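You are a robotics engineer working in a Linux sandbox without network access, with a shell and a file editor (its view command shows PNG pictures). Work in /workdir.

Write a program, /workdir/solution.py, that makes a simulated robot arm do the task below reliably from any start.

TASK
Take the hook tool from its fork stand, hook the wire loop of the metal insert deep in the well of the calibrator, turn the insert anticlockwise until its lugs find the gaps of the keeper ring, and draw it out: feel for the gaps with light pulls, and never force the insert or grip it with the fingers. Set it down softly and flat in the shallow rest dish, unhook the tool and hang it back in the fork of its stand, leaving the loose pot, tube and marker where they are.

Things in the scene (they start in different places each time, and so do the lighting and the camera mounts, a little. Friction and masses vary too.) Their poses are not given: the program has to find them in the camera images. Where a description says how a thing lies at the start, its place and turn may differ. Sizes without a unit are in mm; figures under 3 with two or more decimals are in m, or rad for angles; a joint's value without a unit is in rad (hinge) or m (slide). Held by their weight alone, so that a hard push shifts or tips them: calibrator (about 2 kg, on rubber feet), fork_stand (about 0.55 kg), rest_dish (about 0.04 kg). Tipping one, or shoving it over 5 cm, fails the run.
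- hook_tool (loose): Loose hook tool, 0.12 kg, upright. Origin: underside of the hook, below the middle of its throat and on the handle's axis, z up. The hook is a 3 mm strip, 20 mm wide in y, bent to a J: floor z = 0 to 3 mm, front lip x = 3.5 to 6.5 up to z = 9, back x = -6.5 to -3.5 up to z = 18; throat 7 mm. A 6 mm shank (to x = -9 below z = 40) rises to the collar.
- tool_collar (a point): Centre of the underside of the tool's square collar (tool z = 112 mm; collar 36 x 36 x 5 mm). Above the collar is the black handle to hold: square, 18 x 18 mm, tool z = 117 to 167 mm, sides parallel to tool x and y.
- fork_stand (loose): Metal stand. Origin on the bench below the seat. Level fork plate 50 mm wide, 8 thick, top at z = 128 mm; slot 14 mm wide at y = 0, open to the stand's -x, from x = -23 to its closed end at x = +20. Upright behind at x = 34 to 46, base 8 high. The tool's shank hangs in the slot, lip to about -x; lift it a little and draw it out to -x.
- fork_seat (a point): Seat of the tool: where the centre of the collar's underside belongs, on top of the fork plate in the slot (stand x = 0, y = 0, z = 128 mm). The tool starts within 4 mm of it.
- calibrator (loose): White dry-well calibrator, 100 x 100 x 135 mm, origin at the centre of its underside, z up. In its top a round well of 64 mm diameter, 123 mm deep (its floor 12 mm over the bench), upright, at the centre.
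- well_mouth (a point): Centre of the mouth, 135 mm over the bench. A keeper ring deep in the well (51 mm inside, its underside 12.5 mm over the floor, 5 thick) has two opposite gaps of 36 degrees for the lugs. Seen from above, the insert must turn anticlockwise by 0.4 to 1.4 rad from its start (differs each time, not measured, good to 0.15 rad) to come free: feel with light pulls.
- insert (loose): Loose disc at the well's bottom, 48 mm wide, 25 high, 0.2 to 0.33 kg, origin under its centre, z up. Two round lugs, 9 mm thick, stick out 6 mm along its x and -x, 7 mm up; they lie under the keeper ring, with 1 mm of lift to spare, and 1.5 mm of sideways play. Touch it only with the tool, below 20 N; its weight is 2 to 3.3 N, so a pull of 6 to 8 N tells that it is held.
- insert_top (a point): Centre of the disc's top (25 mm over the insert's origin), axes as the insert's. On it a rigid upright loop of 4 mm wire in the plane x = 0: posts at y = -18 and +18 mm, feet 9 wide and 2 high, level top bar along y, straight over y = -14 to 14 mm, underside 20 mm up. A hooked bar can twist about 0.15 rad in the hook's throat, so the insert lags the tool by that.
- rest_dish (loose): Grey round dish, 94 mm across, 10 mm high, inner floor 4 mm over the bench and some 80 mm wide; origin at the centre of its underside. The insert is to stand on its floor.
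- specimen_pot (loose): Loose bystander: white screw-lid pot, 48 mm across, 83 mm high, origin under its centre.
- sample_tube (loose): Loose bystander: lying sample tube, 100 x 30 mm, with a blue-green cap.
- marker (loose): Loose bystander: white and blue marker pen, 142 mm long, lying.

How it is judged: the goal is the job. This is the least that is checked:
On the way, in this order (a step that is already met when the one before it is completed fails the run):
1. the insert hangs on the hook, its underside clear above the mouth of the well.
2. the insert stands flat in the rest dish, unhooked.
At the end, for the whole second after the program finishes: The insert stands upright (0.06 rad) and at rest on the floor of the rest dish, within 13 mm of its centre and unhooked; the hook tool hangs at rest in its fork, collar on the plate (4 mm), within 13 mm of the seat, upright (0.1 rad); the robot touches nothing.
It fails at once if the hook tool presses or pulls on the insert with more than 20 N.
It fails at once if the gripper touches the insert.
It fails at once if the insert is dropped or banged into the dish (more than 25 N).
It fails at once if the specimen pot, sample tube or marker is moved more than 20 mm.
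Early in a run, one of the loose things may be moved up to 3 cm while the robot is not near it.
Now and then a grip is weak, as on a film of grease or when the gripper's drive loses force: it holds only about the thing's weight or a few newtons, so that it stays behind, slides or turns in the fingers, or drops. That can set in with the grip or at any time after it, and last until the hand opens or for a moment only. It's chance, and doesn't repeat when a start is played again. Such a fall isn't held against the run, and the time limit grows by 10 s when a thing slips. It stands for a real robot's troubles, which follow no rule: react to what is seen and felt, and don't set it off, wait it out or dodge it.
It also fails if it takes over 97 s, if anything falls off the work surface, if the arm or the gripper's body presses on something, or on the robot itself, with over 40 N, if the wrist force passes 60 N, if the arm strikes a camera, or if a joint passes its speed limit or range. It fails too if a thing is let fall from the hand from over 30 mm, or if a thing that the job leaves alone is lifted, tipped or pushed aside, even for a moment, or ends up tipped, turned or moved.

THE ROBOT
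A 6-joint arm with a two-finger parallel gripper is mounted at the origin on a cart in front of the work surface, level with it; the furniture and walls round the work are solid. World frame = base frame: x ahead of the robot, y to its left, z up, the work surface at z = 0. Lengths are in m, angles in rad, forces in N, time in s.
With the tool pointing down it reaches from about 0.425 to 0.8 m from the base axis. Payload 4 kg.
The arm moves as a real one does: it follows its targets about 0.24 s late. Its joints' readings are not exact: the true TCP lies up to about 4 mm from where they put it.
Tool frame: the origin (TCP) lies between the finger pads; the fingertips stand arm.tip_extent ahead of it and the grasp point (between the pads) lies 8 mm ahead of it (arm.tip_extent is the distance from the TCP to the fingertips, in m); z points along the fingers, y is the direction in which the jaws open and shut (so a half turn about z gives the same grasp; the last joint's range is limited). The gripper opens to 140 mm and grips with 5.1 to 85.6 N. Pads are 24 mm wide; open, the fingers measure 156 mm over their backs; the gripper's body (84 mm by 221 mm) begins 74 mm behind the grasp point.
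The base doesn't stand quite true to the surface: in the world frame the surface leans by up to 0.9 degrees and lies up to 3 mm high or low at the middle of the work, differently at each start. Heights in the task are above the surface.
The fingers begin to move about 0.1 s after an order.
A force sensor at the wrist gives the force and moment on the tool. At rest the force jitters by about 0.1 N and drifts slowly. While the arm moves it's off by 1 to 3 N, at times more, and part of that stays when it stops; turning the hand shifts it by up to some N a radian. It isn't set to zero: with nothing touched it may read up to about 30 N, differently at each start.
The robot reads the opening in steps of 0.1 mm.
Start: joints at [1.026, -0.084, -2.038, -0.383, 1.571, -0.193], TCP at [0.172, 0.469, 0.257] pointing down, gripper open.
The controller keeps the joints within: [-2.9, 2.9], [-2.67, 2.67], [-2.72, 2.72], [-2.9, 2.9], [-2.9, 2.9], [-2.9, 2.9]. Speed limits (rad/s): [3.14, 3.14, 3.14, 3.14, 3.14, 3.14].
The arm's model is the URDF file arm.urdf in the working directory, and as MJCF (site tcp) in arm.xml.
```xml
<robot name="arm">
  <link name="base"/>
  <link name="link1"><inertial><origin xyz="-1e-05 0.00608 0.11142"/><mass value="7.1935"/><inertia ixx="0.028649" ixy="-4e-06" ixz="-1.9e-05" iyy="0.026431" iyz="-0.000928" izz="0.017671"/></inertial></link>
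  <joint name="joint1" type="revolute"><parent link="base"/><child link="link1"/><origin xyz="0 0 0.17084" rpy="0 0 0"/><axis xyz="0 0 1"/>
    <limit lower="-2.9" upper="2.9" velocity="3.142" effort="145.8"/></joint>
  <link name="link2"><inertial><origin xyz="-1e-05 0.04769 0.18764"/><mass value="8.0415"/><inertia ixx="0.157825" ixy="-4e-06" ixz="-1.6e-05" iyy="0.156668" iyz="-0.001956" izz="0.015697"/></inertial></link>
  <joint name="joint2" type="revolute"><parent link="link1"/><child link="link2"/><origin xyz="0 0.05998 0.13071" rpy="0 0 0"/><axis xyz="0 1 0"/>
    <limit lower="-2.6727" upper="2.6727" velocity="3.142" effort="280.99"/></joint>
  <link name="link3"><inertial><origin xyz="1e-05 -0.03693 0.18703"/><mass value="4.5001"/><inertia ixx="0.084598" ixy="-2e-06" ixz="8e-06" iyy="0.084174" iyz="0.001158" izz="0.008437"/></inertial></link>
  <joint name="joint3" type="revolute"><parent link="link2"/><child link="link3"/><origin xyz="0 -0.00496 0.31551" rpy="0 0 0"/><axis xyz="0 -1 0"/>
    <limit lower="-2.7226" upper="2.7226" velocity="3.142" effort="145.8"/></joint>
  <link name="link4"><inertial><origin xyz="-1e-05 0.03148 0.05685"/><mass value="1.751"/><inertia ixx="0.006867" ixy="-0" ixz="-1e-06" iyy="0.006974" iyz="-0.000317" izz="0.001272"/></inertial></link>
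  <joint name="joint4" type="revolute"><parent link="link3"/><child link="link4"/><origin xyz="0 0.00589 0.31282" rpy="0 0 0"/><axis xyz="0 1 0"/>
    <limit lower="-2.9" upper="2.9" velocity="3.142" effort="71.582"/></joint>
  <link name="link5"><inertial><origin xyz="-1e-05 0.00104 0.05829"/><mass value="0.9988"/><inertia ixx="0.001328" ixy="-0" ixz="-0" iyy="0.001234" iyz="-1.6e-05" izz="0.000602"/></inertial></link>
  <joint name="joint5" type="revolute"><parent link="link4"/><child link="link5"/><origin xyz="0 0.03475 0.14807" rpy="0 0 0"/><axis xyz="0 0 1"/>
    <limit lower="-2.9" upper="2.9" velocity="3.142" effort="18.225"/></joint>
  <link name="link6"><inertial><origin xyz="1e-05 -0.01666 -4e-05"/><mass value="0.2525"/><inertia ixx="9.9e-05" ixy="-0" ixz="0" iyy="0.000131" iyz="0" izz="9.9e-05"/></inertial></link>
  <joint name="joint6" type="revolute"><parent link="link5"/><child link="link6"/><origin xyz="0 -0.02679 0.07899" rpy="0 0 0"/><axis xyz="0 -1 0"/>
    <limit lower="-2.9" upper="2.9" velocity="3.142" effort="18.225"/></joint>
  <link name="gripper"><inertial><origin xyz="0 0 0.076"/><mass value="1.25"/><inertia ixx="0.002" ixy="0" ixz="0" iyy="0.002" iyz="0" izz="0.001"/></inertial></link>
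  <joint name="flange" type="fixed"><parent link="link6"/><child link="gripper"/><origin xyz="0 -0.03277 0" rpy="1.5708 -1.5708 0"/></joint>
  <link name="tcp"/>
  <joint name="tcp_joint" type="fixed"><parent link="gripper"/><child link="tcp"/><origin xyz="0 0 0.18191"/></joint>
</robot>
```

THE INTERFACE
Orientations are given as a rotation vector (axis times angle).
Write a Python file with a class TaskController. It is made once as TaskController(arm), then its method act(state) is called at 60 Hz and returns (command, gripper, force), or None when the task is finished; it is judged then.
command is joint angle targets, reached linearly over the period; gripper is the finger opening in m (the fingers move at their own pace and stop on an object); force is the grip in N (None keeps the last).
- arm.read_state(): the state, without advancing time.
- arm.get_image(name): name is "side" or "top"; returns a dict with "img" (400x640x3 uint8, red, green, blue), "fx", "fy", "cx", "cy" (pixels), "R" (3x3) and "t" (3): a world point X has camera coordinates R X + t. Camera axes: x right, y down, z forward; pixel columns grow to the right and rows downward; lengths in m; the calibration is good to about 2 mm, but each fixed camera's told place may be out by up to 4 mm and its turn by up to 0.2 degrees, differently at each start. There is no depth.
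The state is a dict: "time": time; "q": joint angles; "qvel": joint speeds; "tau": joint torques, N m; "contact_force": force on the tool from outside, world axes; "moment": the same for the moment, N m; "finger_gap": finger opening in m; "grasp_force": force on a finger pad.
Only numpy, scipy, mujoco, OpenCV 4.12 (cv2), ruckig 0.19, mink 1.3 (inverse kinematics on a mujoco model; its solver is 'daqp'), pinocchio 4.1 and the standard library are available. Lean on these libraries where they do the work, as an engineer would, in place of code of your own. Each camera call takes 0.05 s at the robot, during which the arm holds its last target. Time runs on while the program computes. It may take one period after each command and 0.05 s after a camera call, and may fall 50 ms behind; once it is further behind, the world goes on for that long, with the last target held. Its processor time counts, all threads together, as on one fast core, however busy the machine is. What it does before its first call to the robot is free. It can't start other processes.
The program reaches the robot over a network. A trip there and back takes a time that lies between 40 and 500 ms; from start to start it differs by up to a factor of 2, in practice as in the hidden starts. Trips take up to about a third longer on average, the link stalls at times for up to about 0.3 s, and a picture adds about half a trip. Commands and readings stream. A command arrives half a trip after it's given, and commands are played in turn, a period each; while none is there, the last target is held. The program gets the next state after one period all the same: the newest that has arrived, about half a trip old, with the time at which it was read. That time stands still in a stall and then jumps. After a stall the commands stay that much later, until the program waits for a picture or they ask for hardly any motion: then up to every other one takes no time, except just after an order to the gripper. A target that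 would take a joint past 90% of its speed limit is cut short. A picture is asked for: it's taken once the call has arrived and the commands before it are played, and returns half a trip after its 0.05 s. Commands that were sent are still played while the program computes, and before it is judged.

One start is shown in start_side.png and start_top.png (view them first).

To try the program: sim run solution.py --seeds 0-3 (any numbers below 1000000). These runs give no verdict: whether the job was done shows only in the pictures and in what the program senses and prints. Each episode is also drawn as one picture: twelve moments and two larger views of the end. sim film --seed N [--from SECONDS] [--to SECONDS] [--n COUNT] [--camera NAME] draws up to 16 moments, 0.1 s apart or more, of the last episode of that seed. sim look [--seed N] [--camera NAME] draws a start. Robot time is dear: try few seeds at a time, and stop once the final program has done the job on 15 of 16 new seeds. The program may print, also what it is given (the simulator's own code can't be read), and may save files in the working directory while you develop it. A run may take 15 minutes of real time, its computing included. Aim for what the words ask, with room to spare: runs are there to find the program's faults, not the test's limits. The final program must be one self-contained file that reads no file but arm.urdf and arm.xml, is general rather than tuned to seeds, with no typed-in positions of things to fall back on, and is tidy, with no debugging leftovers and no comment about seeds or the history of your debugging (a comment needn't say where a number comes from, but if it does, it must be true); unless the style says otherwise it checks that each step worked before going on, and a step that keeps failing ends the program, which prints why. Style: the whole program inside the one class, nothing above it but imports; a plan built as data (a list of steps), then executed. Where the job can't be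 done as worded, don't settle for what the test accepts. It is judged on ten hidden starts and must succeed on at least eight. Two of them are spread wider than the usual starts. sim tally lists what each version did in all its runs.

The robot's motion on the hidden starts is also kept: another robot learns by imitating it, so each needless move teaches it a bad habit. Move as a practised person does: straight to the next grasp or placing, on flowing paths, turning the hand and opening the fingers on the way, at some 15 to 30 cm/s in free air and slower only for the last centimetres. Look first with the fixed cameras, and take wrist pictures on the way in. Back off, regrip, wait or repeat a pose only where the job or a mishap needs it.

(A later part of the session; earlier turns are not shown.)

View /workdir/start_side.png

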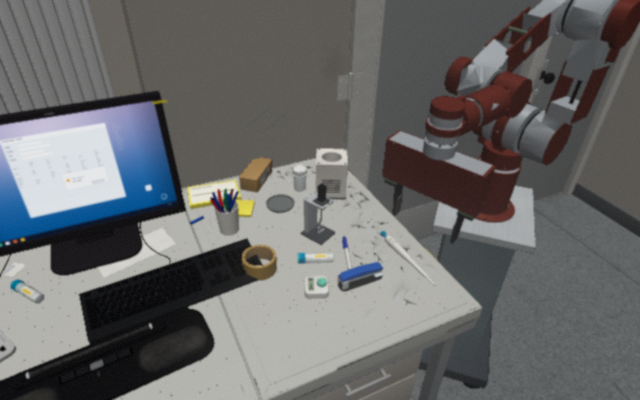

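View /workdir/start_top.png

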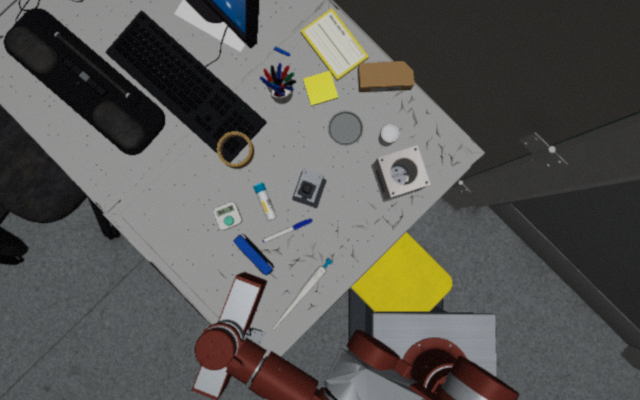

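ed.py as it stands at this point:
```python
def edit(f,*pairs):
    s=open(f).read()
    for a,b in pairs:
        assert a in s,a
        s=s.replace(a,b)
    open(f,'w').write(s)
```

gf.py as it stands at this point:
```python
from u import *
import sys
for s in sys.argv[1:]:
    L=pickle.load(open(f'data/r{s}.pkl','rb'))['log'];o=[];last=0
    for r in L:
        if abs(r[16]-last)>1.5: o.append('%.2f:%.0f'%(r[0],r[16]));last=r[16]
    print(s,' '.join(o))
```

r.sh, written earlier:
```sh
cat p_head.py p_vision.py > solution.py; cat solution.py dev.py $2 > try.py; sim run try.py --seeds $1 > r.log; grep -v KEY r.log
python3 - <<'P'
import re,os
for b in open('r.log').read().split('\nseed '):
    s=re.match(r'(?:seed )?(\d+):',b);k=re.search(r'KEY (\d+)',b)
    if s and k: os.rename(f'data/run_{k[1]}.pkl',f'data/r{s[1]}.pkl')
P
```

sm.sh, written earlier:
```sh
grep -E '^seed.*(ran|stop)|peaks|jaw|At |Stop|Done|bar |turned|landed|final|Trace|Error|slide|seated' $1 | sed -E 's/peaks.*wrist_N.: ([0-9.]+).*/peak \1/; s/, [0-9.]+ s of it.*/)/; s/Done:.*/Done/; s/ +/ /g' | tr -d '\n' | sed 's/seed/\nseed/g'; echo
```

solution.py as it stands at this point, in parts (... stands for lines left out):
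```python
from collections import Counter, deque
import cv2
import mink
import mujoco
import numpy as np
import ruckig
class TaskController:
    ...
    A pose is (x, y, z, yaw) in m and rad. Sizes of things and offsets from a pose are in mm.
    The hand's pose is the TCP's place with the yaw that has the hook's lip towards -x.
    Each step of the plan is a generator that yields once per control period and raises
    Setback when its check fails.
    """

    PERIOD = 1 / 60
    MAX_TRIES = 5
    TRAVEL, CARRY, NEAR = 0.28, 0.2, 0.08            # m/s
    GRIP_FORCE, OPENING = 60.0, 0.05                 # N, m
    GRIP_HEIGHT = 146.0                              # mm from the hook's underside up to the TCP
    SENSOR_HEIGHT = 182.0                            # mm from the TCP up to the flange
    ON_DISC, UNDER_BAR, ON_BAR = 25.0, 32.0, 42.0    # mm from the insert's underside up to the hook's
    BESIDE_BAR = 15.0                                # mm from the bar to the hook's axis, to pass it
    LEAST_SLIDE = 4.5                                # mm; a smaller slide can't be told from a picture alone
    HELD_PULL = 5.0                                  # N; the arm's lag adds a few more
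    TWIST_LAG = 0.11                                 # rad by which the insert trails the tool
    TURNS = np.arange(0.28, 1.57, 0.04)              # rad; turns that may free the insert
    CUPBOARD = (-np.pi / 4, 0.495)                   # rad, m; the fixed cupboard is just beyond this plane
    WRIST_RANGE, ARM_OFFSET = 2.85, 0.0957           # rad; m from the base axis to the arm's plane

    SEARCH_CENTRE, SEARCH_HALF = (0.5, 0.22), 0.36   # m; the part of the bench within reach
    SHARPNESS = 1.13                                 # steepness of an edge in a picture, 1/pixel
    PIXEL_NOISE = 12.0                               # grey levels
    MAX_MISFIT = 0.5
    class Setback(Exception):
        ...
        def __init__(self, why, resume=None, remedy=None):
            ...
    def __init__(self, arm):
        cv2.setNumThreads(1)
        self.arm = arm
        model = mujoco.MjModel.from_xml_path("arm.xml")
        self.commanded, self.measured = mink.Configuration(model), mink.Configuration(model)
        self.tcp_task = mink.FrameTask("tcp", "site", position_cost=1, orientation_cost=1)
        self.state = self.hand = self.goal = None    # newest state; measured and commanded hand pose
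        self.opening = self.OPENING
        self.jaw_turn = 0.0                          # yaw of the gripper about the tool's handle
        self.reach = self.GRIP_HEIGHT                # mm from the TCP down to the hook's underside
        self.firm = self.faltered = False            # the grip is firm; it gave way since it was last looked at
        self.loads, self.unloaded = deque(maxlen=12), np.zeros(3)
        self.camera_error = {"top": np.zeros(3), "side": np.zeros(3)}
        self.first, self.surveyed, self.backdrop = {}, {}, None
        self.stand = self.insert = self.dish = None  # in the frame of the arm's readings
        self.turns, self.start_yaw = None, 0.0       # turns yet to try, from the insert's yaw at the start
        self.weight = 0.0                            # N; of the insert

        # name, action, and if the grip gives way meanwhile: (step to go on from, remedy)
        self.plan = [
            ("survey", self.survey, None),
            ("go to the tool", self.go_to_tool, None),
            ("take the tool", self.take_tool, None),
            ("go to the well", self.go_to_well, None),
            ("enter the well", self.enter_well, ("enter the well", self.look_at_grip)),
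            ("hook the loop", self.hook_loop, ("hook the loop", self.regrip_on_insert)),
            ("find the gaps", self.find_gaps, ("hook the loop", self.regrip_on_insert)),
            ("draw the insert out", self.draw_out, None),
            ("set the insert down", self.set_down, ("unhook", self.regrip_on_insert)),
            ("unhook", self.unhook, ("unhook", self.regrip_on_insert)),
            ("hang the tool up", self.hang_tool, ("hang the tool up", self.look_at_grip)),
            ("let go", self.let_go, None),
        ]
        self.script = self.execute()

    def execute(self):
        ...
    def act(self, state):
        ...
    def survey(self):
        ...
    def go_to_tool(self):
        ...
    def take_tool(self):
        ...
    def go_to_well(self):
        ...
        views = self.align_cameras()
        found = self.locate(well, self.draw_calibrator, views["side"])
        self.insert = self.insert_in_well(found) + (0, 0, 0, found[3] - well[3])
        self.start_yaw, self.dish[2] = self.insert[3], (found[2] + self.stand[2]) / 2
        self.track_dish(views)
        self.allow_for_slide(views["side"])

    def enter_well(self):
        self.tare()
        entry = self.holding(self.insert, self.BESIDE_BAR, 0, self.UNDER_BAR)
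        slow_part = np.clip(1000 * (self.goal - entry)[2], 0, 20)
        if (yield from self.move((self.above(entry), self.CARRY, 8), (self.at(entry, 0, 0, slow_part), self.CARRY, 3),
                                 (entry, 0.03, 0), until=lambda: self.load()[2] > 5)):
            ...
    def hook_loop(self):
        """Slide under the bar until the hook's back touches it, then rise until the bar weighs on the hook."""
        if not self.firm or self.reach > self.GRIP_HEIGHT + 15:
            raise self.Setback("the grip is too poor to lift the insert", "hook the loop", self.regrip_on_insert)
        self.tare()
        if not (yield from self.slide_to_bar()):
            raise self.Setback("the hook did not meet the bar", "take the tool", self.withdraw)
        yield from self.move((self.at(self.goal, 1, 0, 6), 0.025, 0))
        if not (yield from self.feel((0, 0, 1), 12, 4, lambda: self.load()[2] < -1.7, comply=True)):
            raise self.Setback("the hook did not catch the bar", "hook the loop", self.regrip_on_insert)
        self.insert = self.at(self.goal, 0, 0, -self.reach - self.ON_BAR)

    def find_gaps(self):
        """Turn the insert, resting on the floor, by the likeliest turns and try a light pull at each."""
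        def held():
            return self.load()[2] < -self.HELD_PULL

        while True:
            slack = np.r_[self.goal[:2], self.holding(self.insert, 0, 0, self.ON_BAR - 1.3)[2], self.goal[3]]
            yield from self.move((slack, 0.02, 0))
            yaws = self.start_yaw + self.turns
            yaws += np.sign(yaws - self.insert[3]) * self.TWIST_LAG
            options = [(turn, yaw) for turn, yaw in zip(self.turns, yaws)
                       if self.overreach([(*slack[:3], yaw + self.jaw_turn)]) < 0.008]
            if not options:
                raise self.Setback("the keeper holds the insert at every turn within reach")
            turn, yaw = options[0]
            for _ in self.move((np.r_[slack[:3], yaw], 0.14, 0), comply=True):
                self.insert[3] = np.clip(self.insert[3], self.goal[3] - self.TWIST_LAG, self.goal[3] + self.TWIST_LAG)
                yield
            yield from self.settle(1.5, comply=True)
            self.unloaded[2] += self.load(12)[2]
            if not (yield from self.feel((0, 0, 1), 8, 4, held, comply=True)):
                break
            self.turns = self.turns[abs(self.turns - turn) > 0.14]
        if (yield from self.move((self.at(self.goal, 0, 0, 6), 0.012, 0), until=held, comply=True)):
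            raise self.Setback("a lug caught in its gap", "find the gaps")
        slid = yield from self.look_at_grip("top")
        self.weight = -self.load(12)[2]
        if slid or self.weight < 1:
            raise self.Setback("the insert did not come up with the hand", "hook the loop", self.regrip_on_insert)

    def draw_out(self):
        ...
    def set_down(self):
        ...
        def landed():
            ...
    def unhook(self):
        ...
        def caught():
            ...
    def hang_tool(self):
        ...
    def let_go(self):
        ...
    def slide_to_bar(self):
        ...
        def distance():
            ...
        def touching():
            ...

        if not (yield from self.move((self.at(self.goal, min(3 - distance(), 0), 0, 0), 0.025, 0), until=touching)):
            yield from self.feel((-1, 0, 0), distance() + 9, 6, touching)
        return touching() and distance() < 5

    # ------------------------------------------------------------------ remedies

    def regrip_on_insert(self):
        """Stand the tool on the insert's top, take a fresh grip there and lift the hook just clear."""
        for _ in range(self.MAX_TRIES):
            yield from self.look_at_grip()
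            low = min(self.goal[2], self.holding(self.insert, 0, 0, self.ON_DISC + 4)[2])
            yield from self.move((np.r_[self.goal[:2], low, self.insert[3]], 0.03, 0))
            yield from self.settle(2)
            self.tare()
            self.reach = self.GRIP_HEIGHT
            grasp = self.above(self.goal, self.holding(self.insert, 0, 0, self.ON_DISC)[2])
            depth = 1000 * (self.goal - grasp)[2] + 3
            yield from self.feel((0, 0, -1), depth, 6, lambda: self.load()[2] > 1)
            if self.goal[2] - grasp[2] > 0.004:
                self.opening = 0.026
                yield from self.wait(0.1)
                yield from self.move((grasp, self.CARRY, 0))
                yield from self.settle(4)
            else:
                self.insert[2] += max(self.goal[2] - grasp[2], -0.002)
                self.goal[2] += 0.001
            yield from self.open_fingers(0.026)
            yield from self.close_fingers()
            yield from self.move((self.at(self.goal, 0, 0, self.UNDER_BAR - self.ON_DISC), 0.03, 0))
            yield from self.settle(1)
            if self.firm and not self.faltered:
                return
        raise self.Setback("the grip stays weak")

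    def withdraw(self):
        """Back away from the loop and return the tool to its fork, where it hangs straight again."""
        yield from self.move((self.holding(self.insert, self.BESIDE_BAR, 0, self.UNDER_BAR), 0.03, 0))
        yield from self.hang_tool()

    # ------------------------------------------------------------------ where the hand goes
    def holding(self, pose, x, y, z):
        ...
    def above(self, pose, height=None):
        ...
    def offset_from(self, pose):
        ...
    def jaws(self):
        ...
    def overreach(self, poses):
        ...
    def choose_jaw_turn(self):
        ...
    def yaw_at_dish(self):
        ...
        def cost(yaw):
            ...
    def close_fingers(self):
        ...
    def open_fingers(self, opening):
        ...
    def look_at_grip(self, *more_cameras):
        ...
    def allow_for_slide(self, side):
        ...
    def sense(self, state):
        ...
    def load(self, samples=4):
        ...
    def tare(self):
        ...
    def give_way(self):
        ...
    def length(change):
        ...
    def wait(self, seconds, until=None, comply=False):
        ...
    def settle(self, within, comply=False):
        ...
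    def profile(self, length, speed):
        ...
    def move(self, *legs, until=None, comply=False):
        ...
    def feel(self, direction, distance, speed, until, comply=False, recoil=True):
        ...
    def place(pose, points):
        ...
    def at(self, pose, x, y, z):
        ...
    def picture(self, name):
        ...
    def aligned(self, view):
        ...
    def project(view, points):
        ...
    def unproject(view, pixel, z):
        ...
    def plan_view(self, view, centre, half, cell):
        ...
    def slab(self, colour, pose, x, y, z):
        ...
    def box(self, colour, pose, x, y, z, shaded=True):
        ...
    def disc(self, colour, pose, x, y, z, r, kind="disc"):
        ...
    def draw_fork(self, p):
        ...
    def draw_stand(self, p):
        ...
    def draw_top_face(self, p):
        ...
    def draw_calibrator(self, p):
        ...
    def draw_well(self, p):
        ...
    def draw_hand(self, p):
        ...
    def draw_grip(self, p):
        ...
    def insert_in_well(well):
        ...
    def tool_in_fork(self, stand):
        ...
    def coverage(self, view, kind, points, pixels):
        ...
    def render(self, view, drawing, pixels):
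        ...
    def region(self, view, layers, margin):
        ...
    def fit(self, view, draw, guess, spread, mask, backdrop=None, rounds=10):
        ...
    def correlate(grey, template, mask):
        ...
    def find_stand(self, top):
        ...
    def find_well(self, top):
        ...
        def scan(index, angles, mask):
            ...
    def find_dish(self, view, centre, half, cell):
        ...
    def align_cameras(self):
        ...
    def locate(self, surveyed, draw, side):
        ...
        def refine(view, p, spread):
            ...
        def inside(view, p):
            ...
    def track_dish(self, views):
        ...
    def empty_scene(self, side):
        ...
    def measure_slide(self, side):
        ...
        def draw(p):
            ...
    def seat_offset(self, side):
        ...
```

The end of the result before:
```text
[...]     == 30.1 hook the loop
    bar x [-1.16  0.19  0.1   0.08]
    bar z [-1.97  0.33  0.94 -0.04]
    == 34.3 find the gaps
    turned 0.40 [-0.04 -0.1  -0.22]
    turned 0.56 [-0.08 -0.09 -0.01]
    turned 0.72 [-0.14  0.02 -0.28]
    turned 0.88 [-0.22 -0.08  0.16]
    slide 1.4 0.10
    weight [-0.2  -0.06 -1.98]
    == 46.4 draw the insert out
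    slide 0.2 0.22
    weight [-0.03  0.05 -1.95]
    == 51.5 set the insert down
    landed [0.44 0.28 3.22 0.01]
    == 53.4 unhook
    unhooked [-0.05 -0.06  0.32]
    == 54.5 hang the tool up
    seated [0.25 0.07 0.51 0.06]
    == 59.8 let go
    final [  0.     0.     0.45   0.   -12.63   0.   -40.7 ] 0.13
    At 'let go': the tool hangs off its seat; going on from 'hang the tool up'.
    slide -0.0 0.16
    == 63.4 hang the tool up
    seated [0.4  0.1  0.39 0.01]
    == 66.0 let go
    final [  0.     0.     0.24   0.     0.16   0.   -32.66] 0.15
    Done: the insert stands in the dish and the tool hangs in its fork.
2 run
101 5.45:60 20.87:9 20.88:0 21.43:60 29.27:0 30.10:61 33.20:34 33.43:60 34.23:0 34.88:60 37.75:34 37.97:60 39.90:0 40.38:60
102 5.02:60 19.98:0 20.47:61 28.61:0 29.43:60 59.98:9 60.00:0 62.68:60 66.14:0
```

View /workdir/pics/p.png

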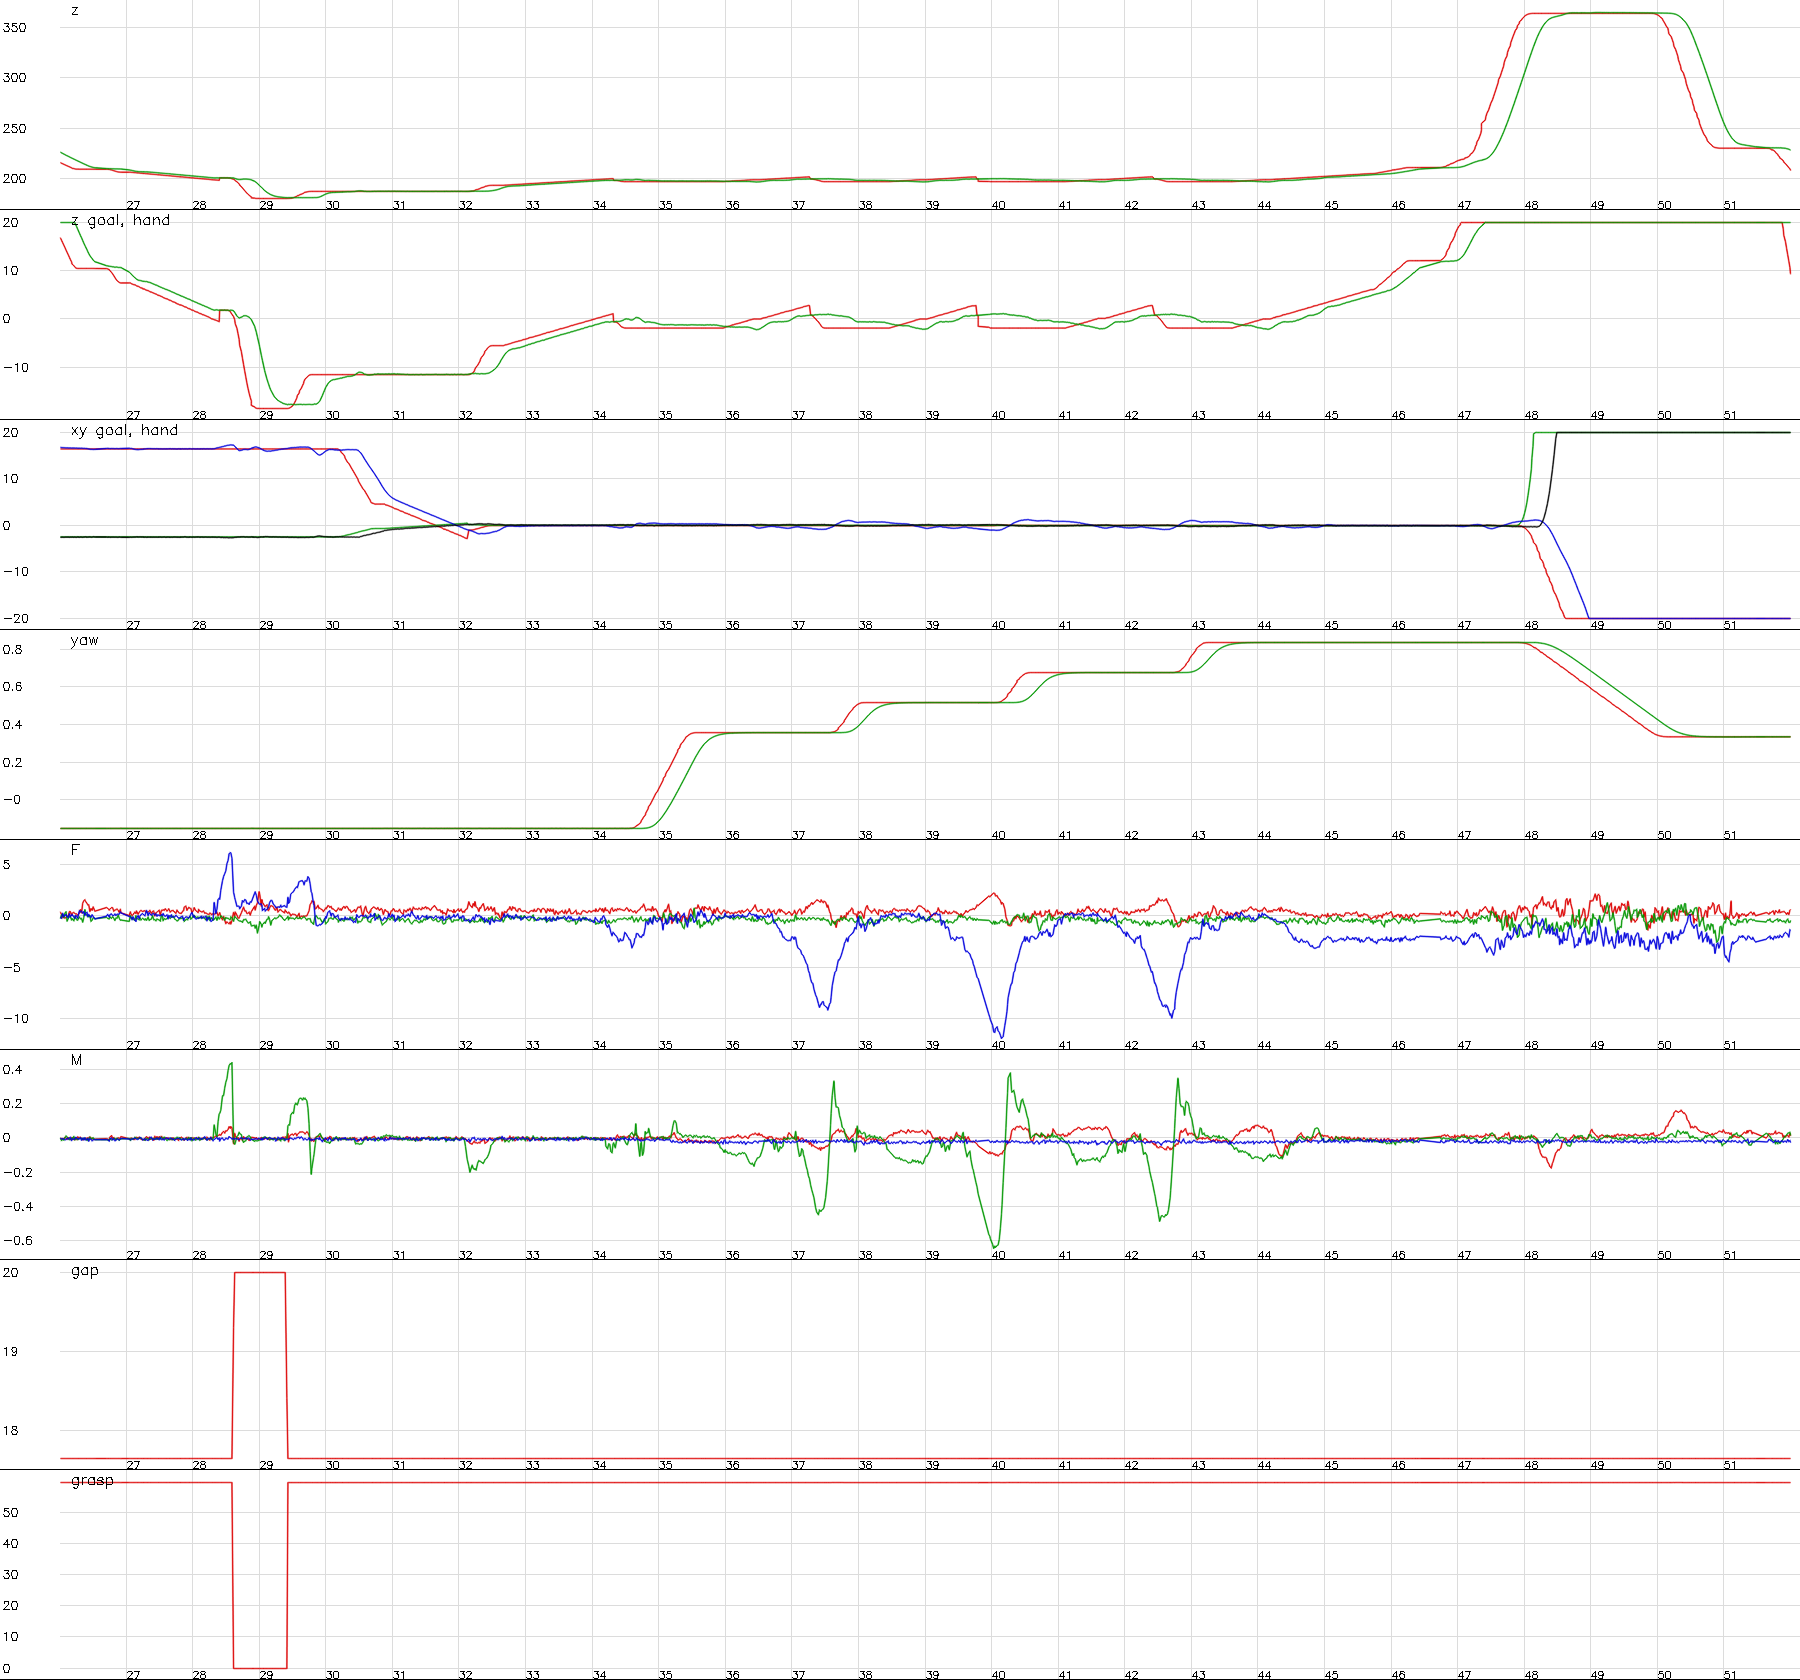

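```bash
cd /workdir; python3 - <<'E'
from ed import edit
s=open('p_head.py').read()
a=s.index('    def regrip_on_insert');b=s.index("    def withdraw")
edit('p_head.py',(s[a:b],'''    def lower_hook(self):
        """Allow for any slide and bring the hook back down under the bar."""
        yield from self.look_at_grip()
        yield from self.lower_to(self.UNDER_BAR)

    def regrip_on_insert(self):
        """Stand the tool on the insert's top, take a fresh grip there and lift the hook just clear."""
        for _ in range(self.MAX_TRIES):
            yield from self.look_at_grip()
            yield from self.lower_to(self.ON_DISC + 6)
            self.tare()
            slide, self.reach = self.reach - self.GRIP_HEIGHT, self.GRIP_HEIGHT
            expected = self.holding(self.insert, 0, 0, self.ON_DISC)[2]
            yield from self.feel((0, 0, -1), 1000 * (self.goal[2] - expected) + 3, 6, lambda: self.load()[2] > 1)
            print('stood', (self.hand[2] - expected) * 1000, self.state['time'])  #DBG
            height = max(self.goal[2] - slide / 1000, expected - 0.002)
            self.insert[2] += height - expected
            self.opening = self.EASED
            yield from self.wait(0.1)
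            yield from self.move((self.above(self.goal, height + 0.001), self.CARRY, 0))
            yield from self.settle(4)
            yield from self.open_fingers(self.EASED)
            yield from self.close_fingers()
            yield from self.move((self.at(self.goal, 0, 0, self.UNDER_BAR - self.ON_DISC), 0.03, 0))
            yield from self.settle(1)
            if self.firm and not self.faltered:
                return
        raise self.Setback("the grip stays weak")

    def lower_to(self, level):
        """Bring the hook's underside to level mm above the insert's, square to the bar."""
        pose = self.holding(self.insert, 0, 0, level)
        yield from self.move((np.r_[self.goal[:2], pose[2:]], 0.03, 0))
        yield from self.settle(1.5)

'''),
("GRIP_FORCE, OPENING = 60.0, 0.05                 # N, m","GRIP_FORCE = 60.0                                # N\n    OPENING, EASED = 0.05, 0.026                     # m; to approach the handle, and to regrip it"),
('self.hook_loop, ("hook the loop", self.regrip_on_insert)','self.hook_loop, ("hook the loop", self.lower_hook)'),
('self.find_gaps, ("hook the loop", self.regrip_on_insert)','self.find_gaps, ("hook the loop", self.lower_hook)'),
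("        yield from self.move((self.at(self.goal, 1, 0, 6), 0.025, 0))","        self.insert[:2] = self.at(self.goal, 1, 0, 0)[:2]\n        yield from self.move((self.at(self.goal, 1, 0, 6), 0.025, 0))"),
("HELD_PULL = 5.0 ","HELD_PULL = 4.7 "),("8, 4, held","7, 3.2, held"),("0, 0, 6), 0.012","0, 0, 7), 0.012"),("MAX_TRIES = 5","MAX_TRIES = 6"),
)
E
cat > inj3.py <<'E'

_B2=TaskController
class TaskController(_B2):
    _todo=[('enter_well',.5,.1),('hook_loop',2.6,.2),('find_gaps',3.5,99),('unhook',0.3,99)];_t=None;_end=0
    def __init__(s,arm):
        for n,d,l in s._todo:
            def w(n=n,d=d,l=l,f=getattr(s,n),once=[1]):
                if once: once.pop();s._t=s.state['time']+d;s._l=l
                return f()
            setattr(s,n,w)
        super().__init__(arm)
    def act(s,st):
        if s._t and st['time']>s._t: s._end=st['time']+s._l;s._t=None
        if st['finger_gap']>.02: s._end=0
        return super().act(dict(st,grasp_force=30.) if st['time']<s._end else st)
E
sh r.sh 17,18 inj3.py > o.log 2>&1; sh sm.sh o.log; python3 gf.py 17 18; cat solution.py | sed -n '/camera geometry/,$p'; awk 'length>120' solution.py; wc -l solution.py
```

```text

seed 17: stopped at 97.01 s: out of time (97.01 s) peak 14.65 [0.11 0.08 0.99] [0.42 0.15] [ 0.63 0.08 -0.09 -0.06] [0.59 0.32] [0.64 0.6 0.68] jaw 1.5707963267948966 slide 2.8 0.11 At 'take the tool': the grip on the tool is weak; going on from 'take the tool'. slide 2.4 0.12 slide 3.2 0.19 At 'enter the well': the grip gave way; going on from 'enter the well'. slide 3.1 0.19 At 'hook the loop': the hook did not meet the bar; going on from 'take the tool'. seated [ 0.19 0.03 -2.88 -0. ] slide 3.2 0.13 slide 2.9 0.20 At 'hook the loop': the hook did not meet the bar; going on from 'take the tool'. seated [ 0.26 -0.02 -0.48 -0.04] slide 4.8 0.13 At 'take the tool': the grip on the tool is weak; going on from 'take the tool'. slide 4.3 0.13 slide 3.2 0.19 At 'hook the loop': the hook did not meet the bar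; going on from 'take the tool'. seated [0.06 0.01 0.1 0.02] slide 2.9 0.13 slide 2.6 0.19 At 'hook the loop': the hook did not meet the bar; going on from 'take the tool'. seated [ 0.19 -0.03 -0.69 -0.13] slide 4.5 0.14 At 'take the tool': the grip on the tool is weak; going on from 'take the tool'. slide 4.6 0.14 At 'take the tool': the grip on the tool is weak; going on from 'take the tool'. slide 4.4 0.14 slide 3.4 0.19 At 'hook the loop': the hook did not meet the bar; going on from 'take the tool'. seated [0.31 0.06 0.12 0.04]
seed 18: ran (54.18 s) peak 7.53 [0.11 0.09 1. ] [0.39 0.3 ] [ 0.48 0.08 -0.29 -0.25] [0.57 0.37] [1.16 1.12 1.2 ] jaw 0 slide 0.3 0.12 slide 0.9 0.19 At 'enter the well': the grip gave way; going on from 'enter the well'. slide 1.1 0.19 bar x [-0.65 0.14 0.09 -0.06] At 'hook the loop': the grip gave way; going on from 'hook the loop'. slide 2.9 0.08 bar x [-0.89 -0.07 0.05 -0.44] bar z [-0.31 -0. -0.2 -0.02] turned 1.16 [-0.29 -0.11 -0.02] At 'find the gaps': the grip gave way; going on from 'hook the loop'. slide 0.3 0.09 At 'hook the loop': the grip is too poor to lift the insert; going on from 'hook the loop'. slide 2.5 0.08 bar x [-0.03 -0.18 1.24 -0.04] bar z [-0.31 0.01 1.74 -0.05] turned 1.16 [-0.03 0.02 -0.34] slide -1.0 0.09 slide -0.5 0.14 landed [ 0.5 0.23 2.66 -0. ] At 'unhook': the grip gave way; going on from 'unhook'. slide -0.3 0.17 seated [ 0.2 0.12 -1.59 0.02] final [ 0. 0. 0.16 0. 1.28 0. -3.14] 0.13 Done
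    # ------------------------------------------------------------------ camera geometry

    @staticmethod
    def place(pose, points):
        """World coordinates of points given in mm in the upright frame pose = (x, y, z, yaw)."""
        c, s = np.cos(pose[3]), np.sin(pose[3])
        return np.asarray(points) @ np.array([[c, s, 0], [-s, c, 0], [0, 0, 1]]) / 1000 + pose[:3]

    def at(self, pose, x, y, z):
        """The pose moved by so many mm along its own axes."""
        return np.r_[self.place(pose, (x, y, z)), pose[3]]

    def picture(self, name):
        view = self.arm.get_image(name)
        return dict(view, name=name, img=np.float32(view["img"]), R=np.array(view["R"]), t=np.array(view["t"]))

    def aligned(self, view):
        """The view with its camera shifted so that it agrees with the arm's readings."""
        return dict(view, t=view["t"] + view["R"] @ self.camera_error[view["name"]])

    @staticmethod
    def project(view, points):
        p = points @ view["R"].T + view["t"]
        return p[..., :2] / p[..., 2:] * (view["fx"], view["fy"]) + (view["cx"], view["cy"])

    @staticmethod
    def unproject(view, pixel, z):
        """The point at height z that is seen at a pixel."""
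        eye = -view["t"] @ view["R"]
        ray = np.r_[(pixel - (view["cx"], view["cy"])) / (view["fx"], view["fy"]), 1] @ view["R"]
        return eye + ray * (z - eye[2]) / ray[2]

    def plan_view(self, view, centre, half, cell):
        """The picture resampled on a level grid (rows along x, columns along y), and the grid."""
        steps = np.arange(-round(half / cell), round(half / cell) + 1) * cell
        grid = np.stack(np.meshgrid(steps, steps, [0], indexing="ij"), -1)[:, :, 0] + centre
        pixels = self.project(view, grid).astype(np.float32)
        return cv2.remap(view["img"], pixels, None, cv2.INTER_LINEAR), grid

    # ------------------------------------------------------------------ drawings of the things
    # A drawing is a list of layers, far to near. A layer is a list of faces that don't overlap.
    # A face is (colour's name, kind, four world points).

    def slab(self, colour, pose, x, y, z):
        corners = [(x[0], y[0], z), (x[1], y[0], z), (x[1], y[1], z), (x[0], y[1], z)]
        return [(colour, "quad", self.place(pose, corners))]

    def box(self, colour, pose, x, y, z, shaded=True):
        corners = self.place(pose, [(a, b, c) for a in x for b in y for c in z])
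        faces = {"": [1, 5, 7, 3], "-x": [0, 1, 3, 2], "+x": [4, 6, 7, 5],
                 "-y": [0, 4, 5, 1], "+y": [2, 3, 7, 6]}
        return [(colour + side * shaded, "quad", corners[face]) for side, face in faces.items()]

    def disc(self, colour, pose, x, y, z, r, kind="disc"):
        rim = [(x + r, y, z), (x, y + r, z), (x - r, y, z), (x, y - r, z)]
        return [(colour, kind, self.place(pose, rim))]

    def draw_fork(self, p):
        """p: the stand's pose, then the x, y and yaw of the tool on its seat."""
        tool = self.tool_in_fork(p)
        return [self.box("plate", p, (-23, 20), (-25, -7), (120, 128))
                + self.slab("plate", p, (20, 46), (-25, 7), 128)
                + self.box("plate", p, (-23, 46), (7, 25), (120, 128)),
                self.box("collar", tool, (-18, 18), (-18, 18), (112, 117), shaded=False),
                self.box("handle", tool, (-9, 9), (-9, 9), (117, 167))]

    def draw_stand(self, p):
        """p: as for the fork, then the x and y by which the bench's lean displaces the base."""
        base = p[:4] + (p[7], p[8], 0, 0)
        return [self.box("base", base, (-28, 52), (-35, 35), (0, 8), shaded=False),
                self.box("upright", p, (34, 46), (-25, 25), (8, 120))[1:]] + self.draw_fork(p)

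    def draw_top_face(self, p):
        return [self.disc("case", p, 0, 0, 135, 32, "surround"),
                [self.disc("screw", p, x, y, 135, 2.5)[0] for x in (-42, 42) for y in (-42, 42)]]

    def draw_calibrator(self, p):
        rim = [(32 * np.cos(a), 32 * np.sin(a)) for a in np.linspace(0, 2 * np.pi, 13)]
        wall = [(i, "quad", self.place(np.r_[p[:3], 0], [(*b, 80), (*a, 80), (*a, 150), (*b, 150)]))
                for i, (a, b) in enumerate(zip(rim, rim[1:]))]
        return [wall, *self.draw_top_face(p), self.box("case", p, (-50, 50), (-50, 50), (118, 135))[1:]]

    def draw_well(self, p):
        """p: the calibrator's pose, the insert's x and y offset, its yaw and the gaps' bearing."""
        insert, gaps = np.r_[p[:2] + p[4:6], p[2], p[6]], np.r_[p[:3], p[7]]
        return [self.disc("ring", p, 0, 0, 29.5, 32),
                self.slab("case", gaps, (-30, 30), (-8.5, 8.5), 27),
                self.disc("insert", insert, 0, 0, 37, 24),
                [self.disc("hole", insert, x, 0, 37, 3)[0] for x in (-14, 14)]
                + [self.disc("foot", insert, 0, y, 39, 4.5)[0] for y in (-18, 18)],
                self.slab("bar", insert, (-2, 2), (-18, 18), 59),
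                *self.draw_top_face(p)]

    def draw_hand(self, p):
        return [self.box("body", p, (-25, 25), (-110.5, 110.5), (83, 179.5)),
                self.slab("cap", p, (-23.8, 23.8), (-105, 105), 180)]

    def draw_grip(self, p):
        """p: the hand's pose, then the tool's offset along the hand's x and z."""
        tool = self.at(p, 1000 * p[4], 0, 1000 * p[5])
        return [self.box("collar", tool, (-18, 18), (-18, 18), (112, 117), shaded=False),
                self.box("black", tool, (-9, 9), (-9, 9), (117, 167), shaded=False),
                self.box("black", p, (-11.5, 11.5), (-18.5, 18.5), (-19, 30), shaded=False)]

    @staticmethod
    def insert_in_well(well):
        return np.r_[well[:2] + well[4:6], well[2] + 0.012, well[6]]

    def tool_in_fork(self, stand):
        return np.r_[self.place(stand, (1000 * stand[4], 1000 * stand[5], 16)), stand[3] + stand[6]]

    # ------------------------------------------------------------------ fitting drawings to pictures

    def coverage(self, view, kind, points, pixels):
        """The share of each pixel that a face fills, with the lens's blur; None if it faces away."""
        p = self.project(view, points).astype(np.float32)
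        if kind == "quad":
            edges = p[[1, 2, 3, 0]] - p
            if edges[0, 0] * edges[1, 1] - edges[0, 1] * edges[1, 0] > -1e-3:
                return None
            normals = edges[:, ::-1] * np.float32([1, -1]) / np.hypot(*edges.T)[:, None]
            inside = np.tanh((normals @ pixels - (normals * p).sum(1)[:, None]) * self.SHARPNESS)
            return (inside[0] + inside[2]).clip(0) * (inside[1] + inside[3]).clip(0) / 4
        to_unit = np.linalg.inv((p[:2] - p[2:]).T / 2)
        unit = to_unit @ (pixels - p.mean(0)[:, None]) + 1e-6
        radius = np.hypot(*unit)
        scale = radius / np.hypot(*(to_unit.T @ unit)) * self.SHARPNESS
        share = (np.tanh((1 - radius) * scale) + np.tanh((1 + radius) * scale)) / 2
        return share if kind == "disc" else 1 - share

    def render(self, view, drawing, pixels):
        """One row for each colour, with its share of each pixel; the last row is the background."""
        shares = {face[0]: np.zeros(pixels.shape[1], np.float32) for layer in drawing for face in layer}
        clear = np.ones(pixels.shape[1], np.float32)
        for layer in reversed(drawing):
            ahead = clear
            for colour, kind, points in reversed(layer):
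                share = self.coverage(view, kind, points, pixels)
                if share is not None:
                    share = np.minimum(share * ahead, clear)
                    shares[colour] += share
                    clear = clear - share
        return np.array([*shares.values(), clear], float)

    def region(self, view, layers, margin):
        """The pixels that the layers cover, grown (or shrunk) by a margin."""
        mask = np.zeros(view["img"].shape[:2], np.uint8)
        for layer in layers:
            outline = self.project(view, np.vstack([face[2] for face in layer]))
            cv2.fillConvexPoly(mask, cv2.convexHull(np.int32(outline * 16)), 1, shift=4)
        morph = cv2.dilate if margin > 0 else cv2.erode
        return morph(mask, cv2.getStructuringElement(cv2.MORPH_ELLIPSE, (2 * abs(margin) + 1,) * 2)) > 0

    def fit(self, view, draw, guess, spread, mask, backdrop=None, rounds=10):
        """Robust Gauss-Newton fit of a drawing to the masked pixels, with its colours left free.

        spread is the uncertainty of each entry of guess (0 keeps it fixed). The background is
        plain, or else the earlier picture backdrop. Returns the parameters and the misfit, as a
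        share of the contrast in the mask.
        """
        pixels, seen = np.float32(np.nonzero(mask)[::-1]), view["img"][mask].astype(float)
        behind = 0 if backdrop is None else backdrop["img"][mask]
        p, spread = np.array(guess, float), np.array(spread, float)
        free, weight = np.flatnonzero(spread), np.ones(len(seen))
        for turn in range(rounds + 1):
            shares = self.render(view, draw(p), pixels)
            basis = shares if backdrop is None else shares[:-1]
            solver = np.linalg.solve((basis * weight) @ basis.T + 1e-2 * np.eye(len(basis)), basis * weight)
            target = seen - shares[-1][:, None] * behind
            colours = solver @ target
            error = target - basis.T @ colours
            size = np.linalg.norm(error, axis=1)
            if turn == rounds:
                break
            slopes = []
            for i in free:
                nudge = 0.01 * spread * (np.arange(len(p)) == i)
                change = (self.render(view, draw(p + nudge), pixels) - shares) / 0.01
                slope = change[:len(basis)].T @ colours + change[-1][:, None] * behind
                slopes.append((slope - basis.T @ (solver @ slope)).ravel())
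            slopes = np.array(slopes)
            weighted = slopes * np.repeat(weight, 3) / self.PIXEL_NOISE ** 2
            step = np.linalg.solve(weighted @ slopes.T + np.eye(len(free)),
                                   weighted @ error.ravel() - (p - guess)[free] / spread[free])
            p[free] += step * spread[free]
            weight = 1 / (1 + (size / max(2 * np.percentile(size, 80), self.PIXEL_NOISE)) ** 2)
            if turn > 1 and np.abs(step).max() < 0.01:
                break
        return p, size.mean() / (np.linalg.norm(seen - seen.mean(0), axis=1).mean() + 1)

    # ------------------------------------------------------------------ finding the things

    @staticmethod
    def correlate(grey, template, mask):
        """Normalised correlation with a masked template, damped where the picture is flat."""
        mask = np.float32(mask) / np.count_nonzero(mask)
        template = np.float32(template) - (template * mask).sum()
        template = template * mask / np.sqrt((template ** 2 * mask).sum())
        mean = cv2.filter2D(grey, -1, mask)
        variance = (cv2.filter2D(grey ** 2, -1, mask) - mean ** 2).clip(0)
        return cv2.filter2D(grey, -1, template) / np.sqrt(variance + 100)

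    def find_stand(self, top):
        """The stand and the tool on it: a dark collar on a bright, slotted plate."""
        picture, grid = self.plan_view(top, (*self.SEARCH_CENTRE, 0.13), self.SEARCH_HALF, 0.003)
        grey, (u, v) = picture.mean(2), np.mgrid[-18:19, -18:19] * 3.0
        found = []
        for yaw in np.arange(-np.pi, np.pi, np.pi / 12):
            x, y = u * np.cos(yaw) + v * np.sin(yaw), v * np.cos(yaw) - u * np.sin(yaw)
            bright = (np.maximum(abs(x), abs(y)) > 18) & ((x > 0) | (abs(y) > 7))
            score = self.correlate(grey, bright, (abs(x - 11.5) < 34) & (abs(y) < 24.5))
            found.append((score.max(), *grid.reshape(-1, 3)[score.argmax(), :2], 0, yaw))
        guess = np.r_[max(found)[1:], np.zeros(5)]
        mask = self.region(top, self.draw_stand(guess), 4)
        return self.fit(top, self.draw_stand, guess, [.005, .005, 0, .2, .003, .003, .2, .001, .001], mask)

    def find_well(self, top):
        """The calibrator (a round hole in a plain, bright top) with its insert, the misfit, and
        the turns that may free the insert, the likeliest first."""
        picture, grid = self.plan_view(top, (*self.SEARCH_CENTRE, 0.135), self.SEARCH_HALF, 0.002)
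        grey, radius = picture.mean(2), np.hypot(*np.mgrid[-24:25, -24:25]) * 2
        ring = np.float32((radius > 35) & (radius < 47))
        ring /= ring.sum()
        edge = np.float32((radius > 25) & (radius < 31))
        outside = cv2.filter2D(grey, -1, ring)
        unevenness = np.sqrt((cv2.filter2D(grey ** 2, -1, ring) - outside ** 2).clip(0))
        score = (outside - cv2.filter2D(grey, -1, edge / edge.sum())) / (unevenness + 3)
        p = np.r_[grid.reshape(-1, 3)[score.argmax(), :2], np.zeros(6)]

        def scan(index, angles, mask):
            trials = [np.where(np.arange(8) == index, angle, p) for angle in angles]
            return np.array([self.fit(top, self.draw_well, t, [], mask, rounds=0)[1] for t in trials])

        angles = np.arange(-np.pi / 4, np.pi / 4, 0.03)
        screws = [self.place((*p[:3], a), [(x, y, 135) for x in (-42, 42) for y in (-42, 42)]) for a in angles]
        spots = cv2.morphologyEx(top["img"][..., 1], cv2.MORPH_BLACKHAT, np.ones((5, 5)))
        spots = cv2.remap(spots, self.project(top, np.array(screws)).astype(np.float32), None, cv2.INTER_LINEAR)
        p[3] = angles[np.sqrt(spots).sum(1).argmax()]
        face = self.region(top, [self.slab("", p, (-47, 47), (-47, 47), 135)], -1)
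        mouth = face & self.region(top, [self.slab("", p, (-32, 32), (-32, 32), 37)], 0)
        p = self.fit(top, self.draw_well, p, [.004, .004, 0, .1, 0, 0, 0, 0], face, rounds=4)[0]
        angles = np.arange(-np.pi / 2, np.pi / 2, 0.13)
        p[7] = angles[scan(7, angles, mouth).argmin()]
        p[6] = angles[scan(6, angles, mouth).argmin()]
        p, misfit = self.fit(top, self.draw_well, p, [.004, .004, 0, .1, .001, .001, .2, .1], face)
        misfits = scan(7, p[6] + self.TURNS, mouth)
        return p, misfit, self.TURNS[np.argsort(misfits * (1 + 0.02 * self.TURNS))]

    def find_dish(self, view, centre, half, cell):
        """The dish's centre, and the share of its rim that shows there: a dark, colourless line on plain bench."""
        picture, grid = self.plan_view(view, np.add(centre, (0, 0, 0.008)), half + 0.056, cell)
        red, green, blue = cv2.split(picture + 5)
        shade, tint = np.log(red + green + blue), np.log(red / blue)
        bright = shade >= np.median(shade)
        grey = abs(tint - np.median(tint[bright])) < 0.3
        bench = grey & (shade > np.median(shade[bright]) - 0.5)
        pad = round(0.056 / cell)
        size, angles = len(grid) - 2 * pad, np.arange(48) * np.pi / 24
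        score = np.zeros((size, size), np.float32)
        for angle in angles:
            offsets = np.round(np.outer((.046, .051, .055), (np.cos(angle), np.sin(angle))) / cell)
            rim, outside, beyond = (np.s_[i:i + size, j:j + size] for i, j in pad + np.int32(offsets))
            darker = np.minimum(shade[outside], shade[beyond]) - shade[rim]
            score += np.tanh(darker / 0.06) * (grey[rim] & bench[outside] & bench[beyond]) / len(angles)
        best = np.unravel_index(score.argmax(), score.shape)
        grid = grid[pad:-pad, pad:-pad]
        peak = (score - 0.85 * score[best]).clip(0) * (np.linalg.norm(grid - grid[best], axis=2) < 0.01)
        return np.r_[np.tensordot(peak, grid, 2)[:2] / (peak.sum() + 1e-9), centre[2]], score[best]

    # ------------------------------------------------------------------ keeping track of the things

    def align_cameras(self):
        """Take both pictures and measure each camera's error on the resting hand."""
        views = {name: self.picture(name) for name in ("top", "side")}
        for name, spread in (("top", [.006, .006, 0, .01]), ("side", [.006, 0, .006, 0])):
            view, p = views[name], self.jaws() + np.r_[self.camera_error[name], 0]
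            for _ in range(2):
                ends = [self.box("", p, (-25, 25), y, (93, 180)) for y in ((-110, -70), (70, 110))]
                wrist = np.r_[p[:3], self.state["q"][0]]
                arm = [self.box("", wrist, (-33, 33), (-33, 33), (180, 300)),
                       self.box("", wrist, (-200, 0), (-40, 40), (205, 275))]
                mask = self.region(view, ends, 4) & ~self.region(view, arm, 1)
                p, misfit = self.fit(view, self.draw_hand, p, spread, mask, self.first[name])
            if misfit < self.MAX_MISFIT:
                self.camera_error[name] = (p - self.goal)[:3]
        return views

    def locate(self, surveyed, draw, side):
        """A surveyed thing in the arm's frame: triangulated, and followed if it has been moved."""
        top, before, now = map(self.aligned, (self.first["top"], self.first["side"], side))
        lift, fixed = np.array([0, 0, 0.133]), [0] * (len(surveyed) - 4)
        pixel = self.project(self.first["top"], surveyed[:3] + lift)

        def refine(view, p, spread):
            for _ in range(2):
                p = self.fit(view, draw, p, spread + fixed, inside(view, p), rounds=5)[0]
            return p

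        def inside(view, p):
            return self.region(view, draw(p)[-3:], -1)

        pose = np.r_[self.unproject(top, pixel, lift[2]) - lift, surveyed[3:]]
        was = refine(before, pose, [.002, 0, .005, 0])
        pose[:3] = self.unproject(top, pixel, lift[2] + was[2]) - lift

        mask, reach = np.uint8(inside(before, was)), 16
        x, y, w, h = cv2.boundingRect(mask)
        costs = cv2.matchTemplate(now["img"][y - reach:y + h + reach, x - reach:x + w + reach],
                                  before["img"][y:y + h, x:x + w], cv2.TM_SQDIFF, mask=mask[y:y + h, x:x + w])
        pixel = self.project(now, was[:3] + lift) + cv2.minMaxLoc(costs)[2] - reach
        guess = np.r_[self.unproject(now, pixel, lift[2] + was[2]) - lift, was[3:]]
        moved = refine(now, guess, [.004, .004, 0, .05])
        if np.linalg.norm((moved - was)[:2]) > 0.003:
            pose += moved - refine(before, was, [.004, .004, 0, .05])
        return pose

    def track_dish(self, views):
        """Follow the dish in the views that show enough of it. Side and partial views count less."""
        around = np.r_[(self.surveyed["dish"] - self.camera_error["top"])[:2], self.dish[2]]
        for name, view in views.items():
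            enough, doubt = {"top": (0.5, 0), "side": (0.65, 0.005)}[name]
            centre, rim = self.find_dish(self.aligned(view), around, 0.036, 0.001)
            if rim > enough and np.linalg.norm(centre - self.dish) > doubt + 0.008 * (1 - rim):
                self.dish = centre
                return

    def empty_scene(self, side):
        """The side picture from above the stand, with the hand and the tool painted out."""
        view, image = self.aligned(side), side["img"].copy()
        hand = self.region(view, [self.box("", self.jaws(), (-60, 30), (-115, 115), (60, 300)),
                                  self.box("", self.jaws(), (-15, 15), (-45, 45), (-20, 60))], 3)
        image[hand] = self.first["side"]["img"][hand]
        tool = self.region(view, self.draw_fork(self.stand)[1:], 2)
        return {"img": np.float32(cv2.inpaint(np.uint8(image), np.uint8(tool), 2, cv2.INPAINT_TELEA))}

    def measure_slide(self, side):
        """How far (mm) the collar has slid down from where it was last known to be held."""
        view = self.aligned(side)
        plate = self.draw_fork(self.stand)[:1]

        def draw(p):
            return plate + self.draw_grip(p)

        mask = self.region(view, [self.box("", self.goal, (-20, 20), (-18, 18), (-78, -5))], 2)
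        trials = [np.r_[self.jaws(), 0, -depth / 1000] for depth in self.GRIP_HEIGHT + np.arange(-9, 40, 3)]
        guess = min(trials, key=lambda p: self.fit(view, draw, p, [], mask, self.backdrop, rounds=0)[1])
        p, misfit = self.fit(view, draw, guess, [.002, 0, 0, 0, .002, .003], mask, self.backdrop, rounds=4)
        return -1000 * p[5] - self.reach if misfit < self.MAX_MISFIT else 0.0

    def seat_offset(self, side):
        """How far (m) along the fork's slot the tool hangs from its seat."""
        view = self.aligned(side)
        mask = self.region(view, self.draw_fork(self.stand)[:1], -1)
        trials = [np.r_[self.stand[:4], x, 0, 0] for x in np.arange(-0.021, 0.019, 0.003)]
        guess = min(trials, key=lambda p: self.fit(view, self.draw_fork, p, [], mask, rounds=0)[1])
        p, misfit = self.fit(view, self.draw_fork, guess, [0, 0, .002, 0, .003, 0, .1], mask, rounds=5)
        if misfit > self.MAX_MISFIT:
            raise self.Setback("the tool is not seen in its fork")
        return p[4]
875 solution.py
Traceback (most recent call last):
  File "/workdir/gf.py", line 4, in <module>
    L=pickle.load(open(f'data/r{s}.pkl','rb'))['log'];o=[];last=0
                  ~~~~^^^^^^^^^^^^^^^^^^^^^^^
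FileNotFoundError: [Errno 2] No such file or directory: 'data/r17.pkl'
```

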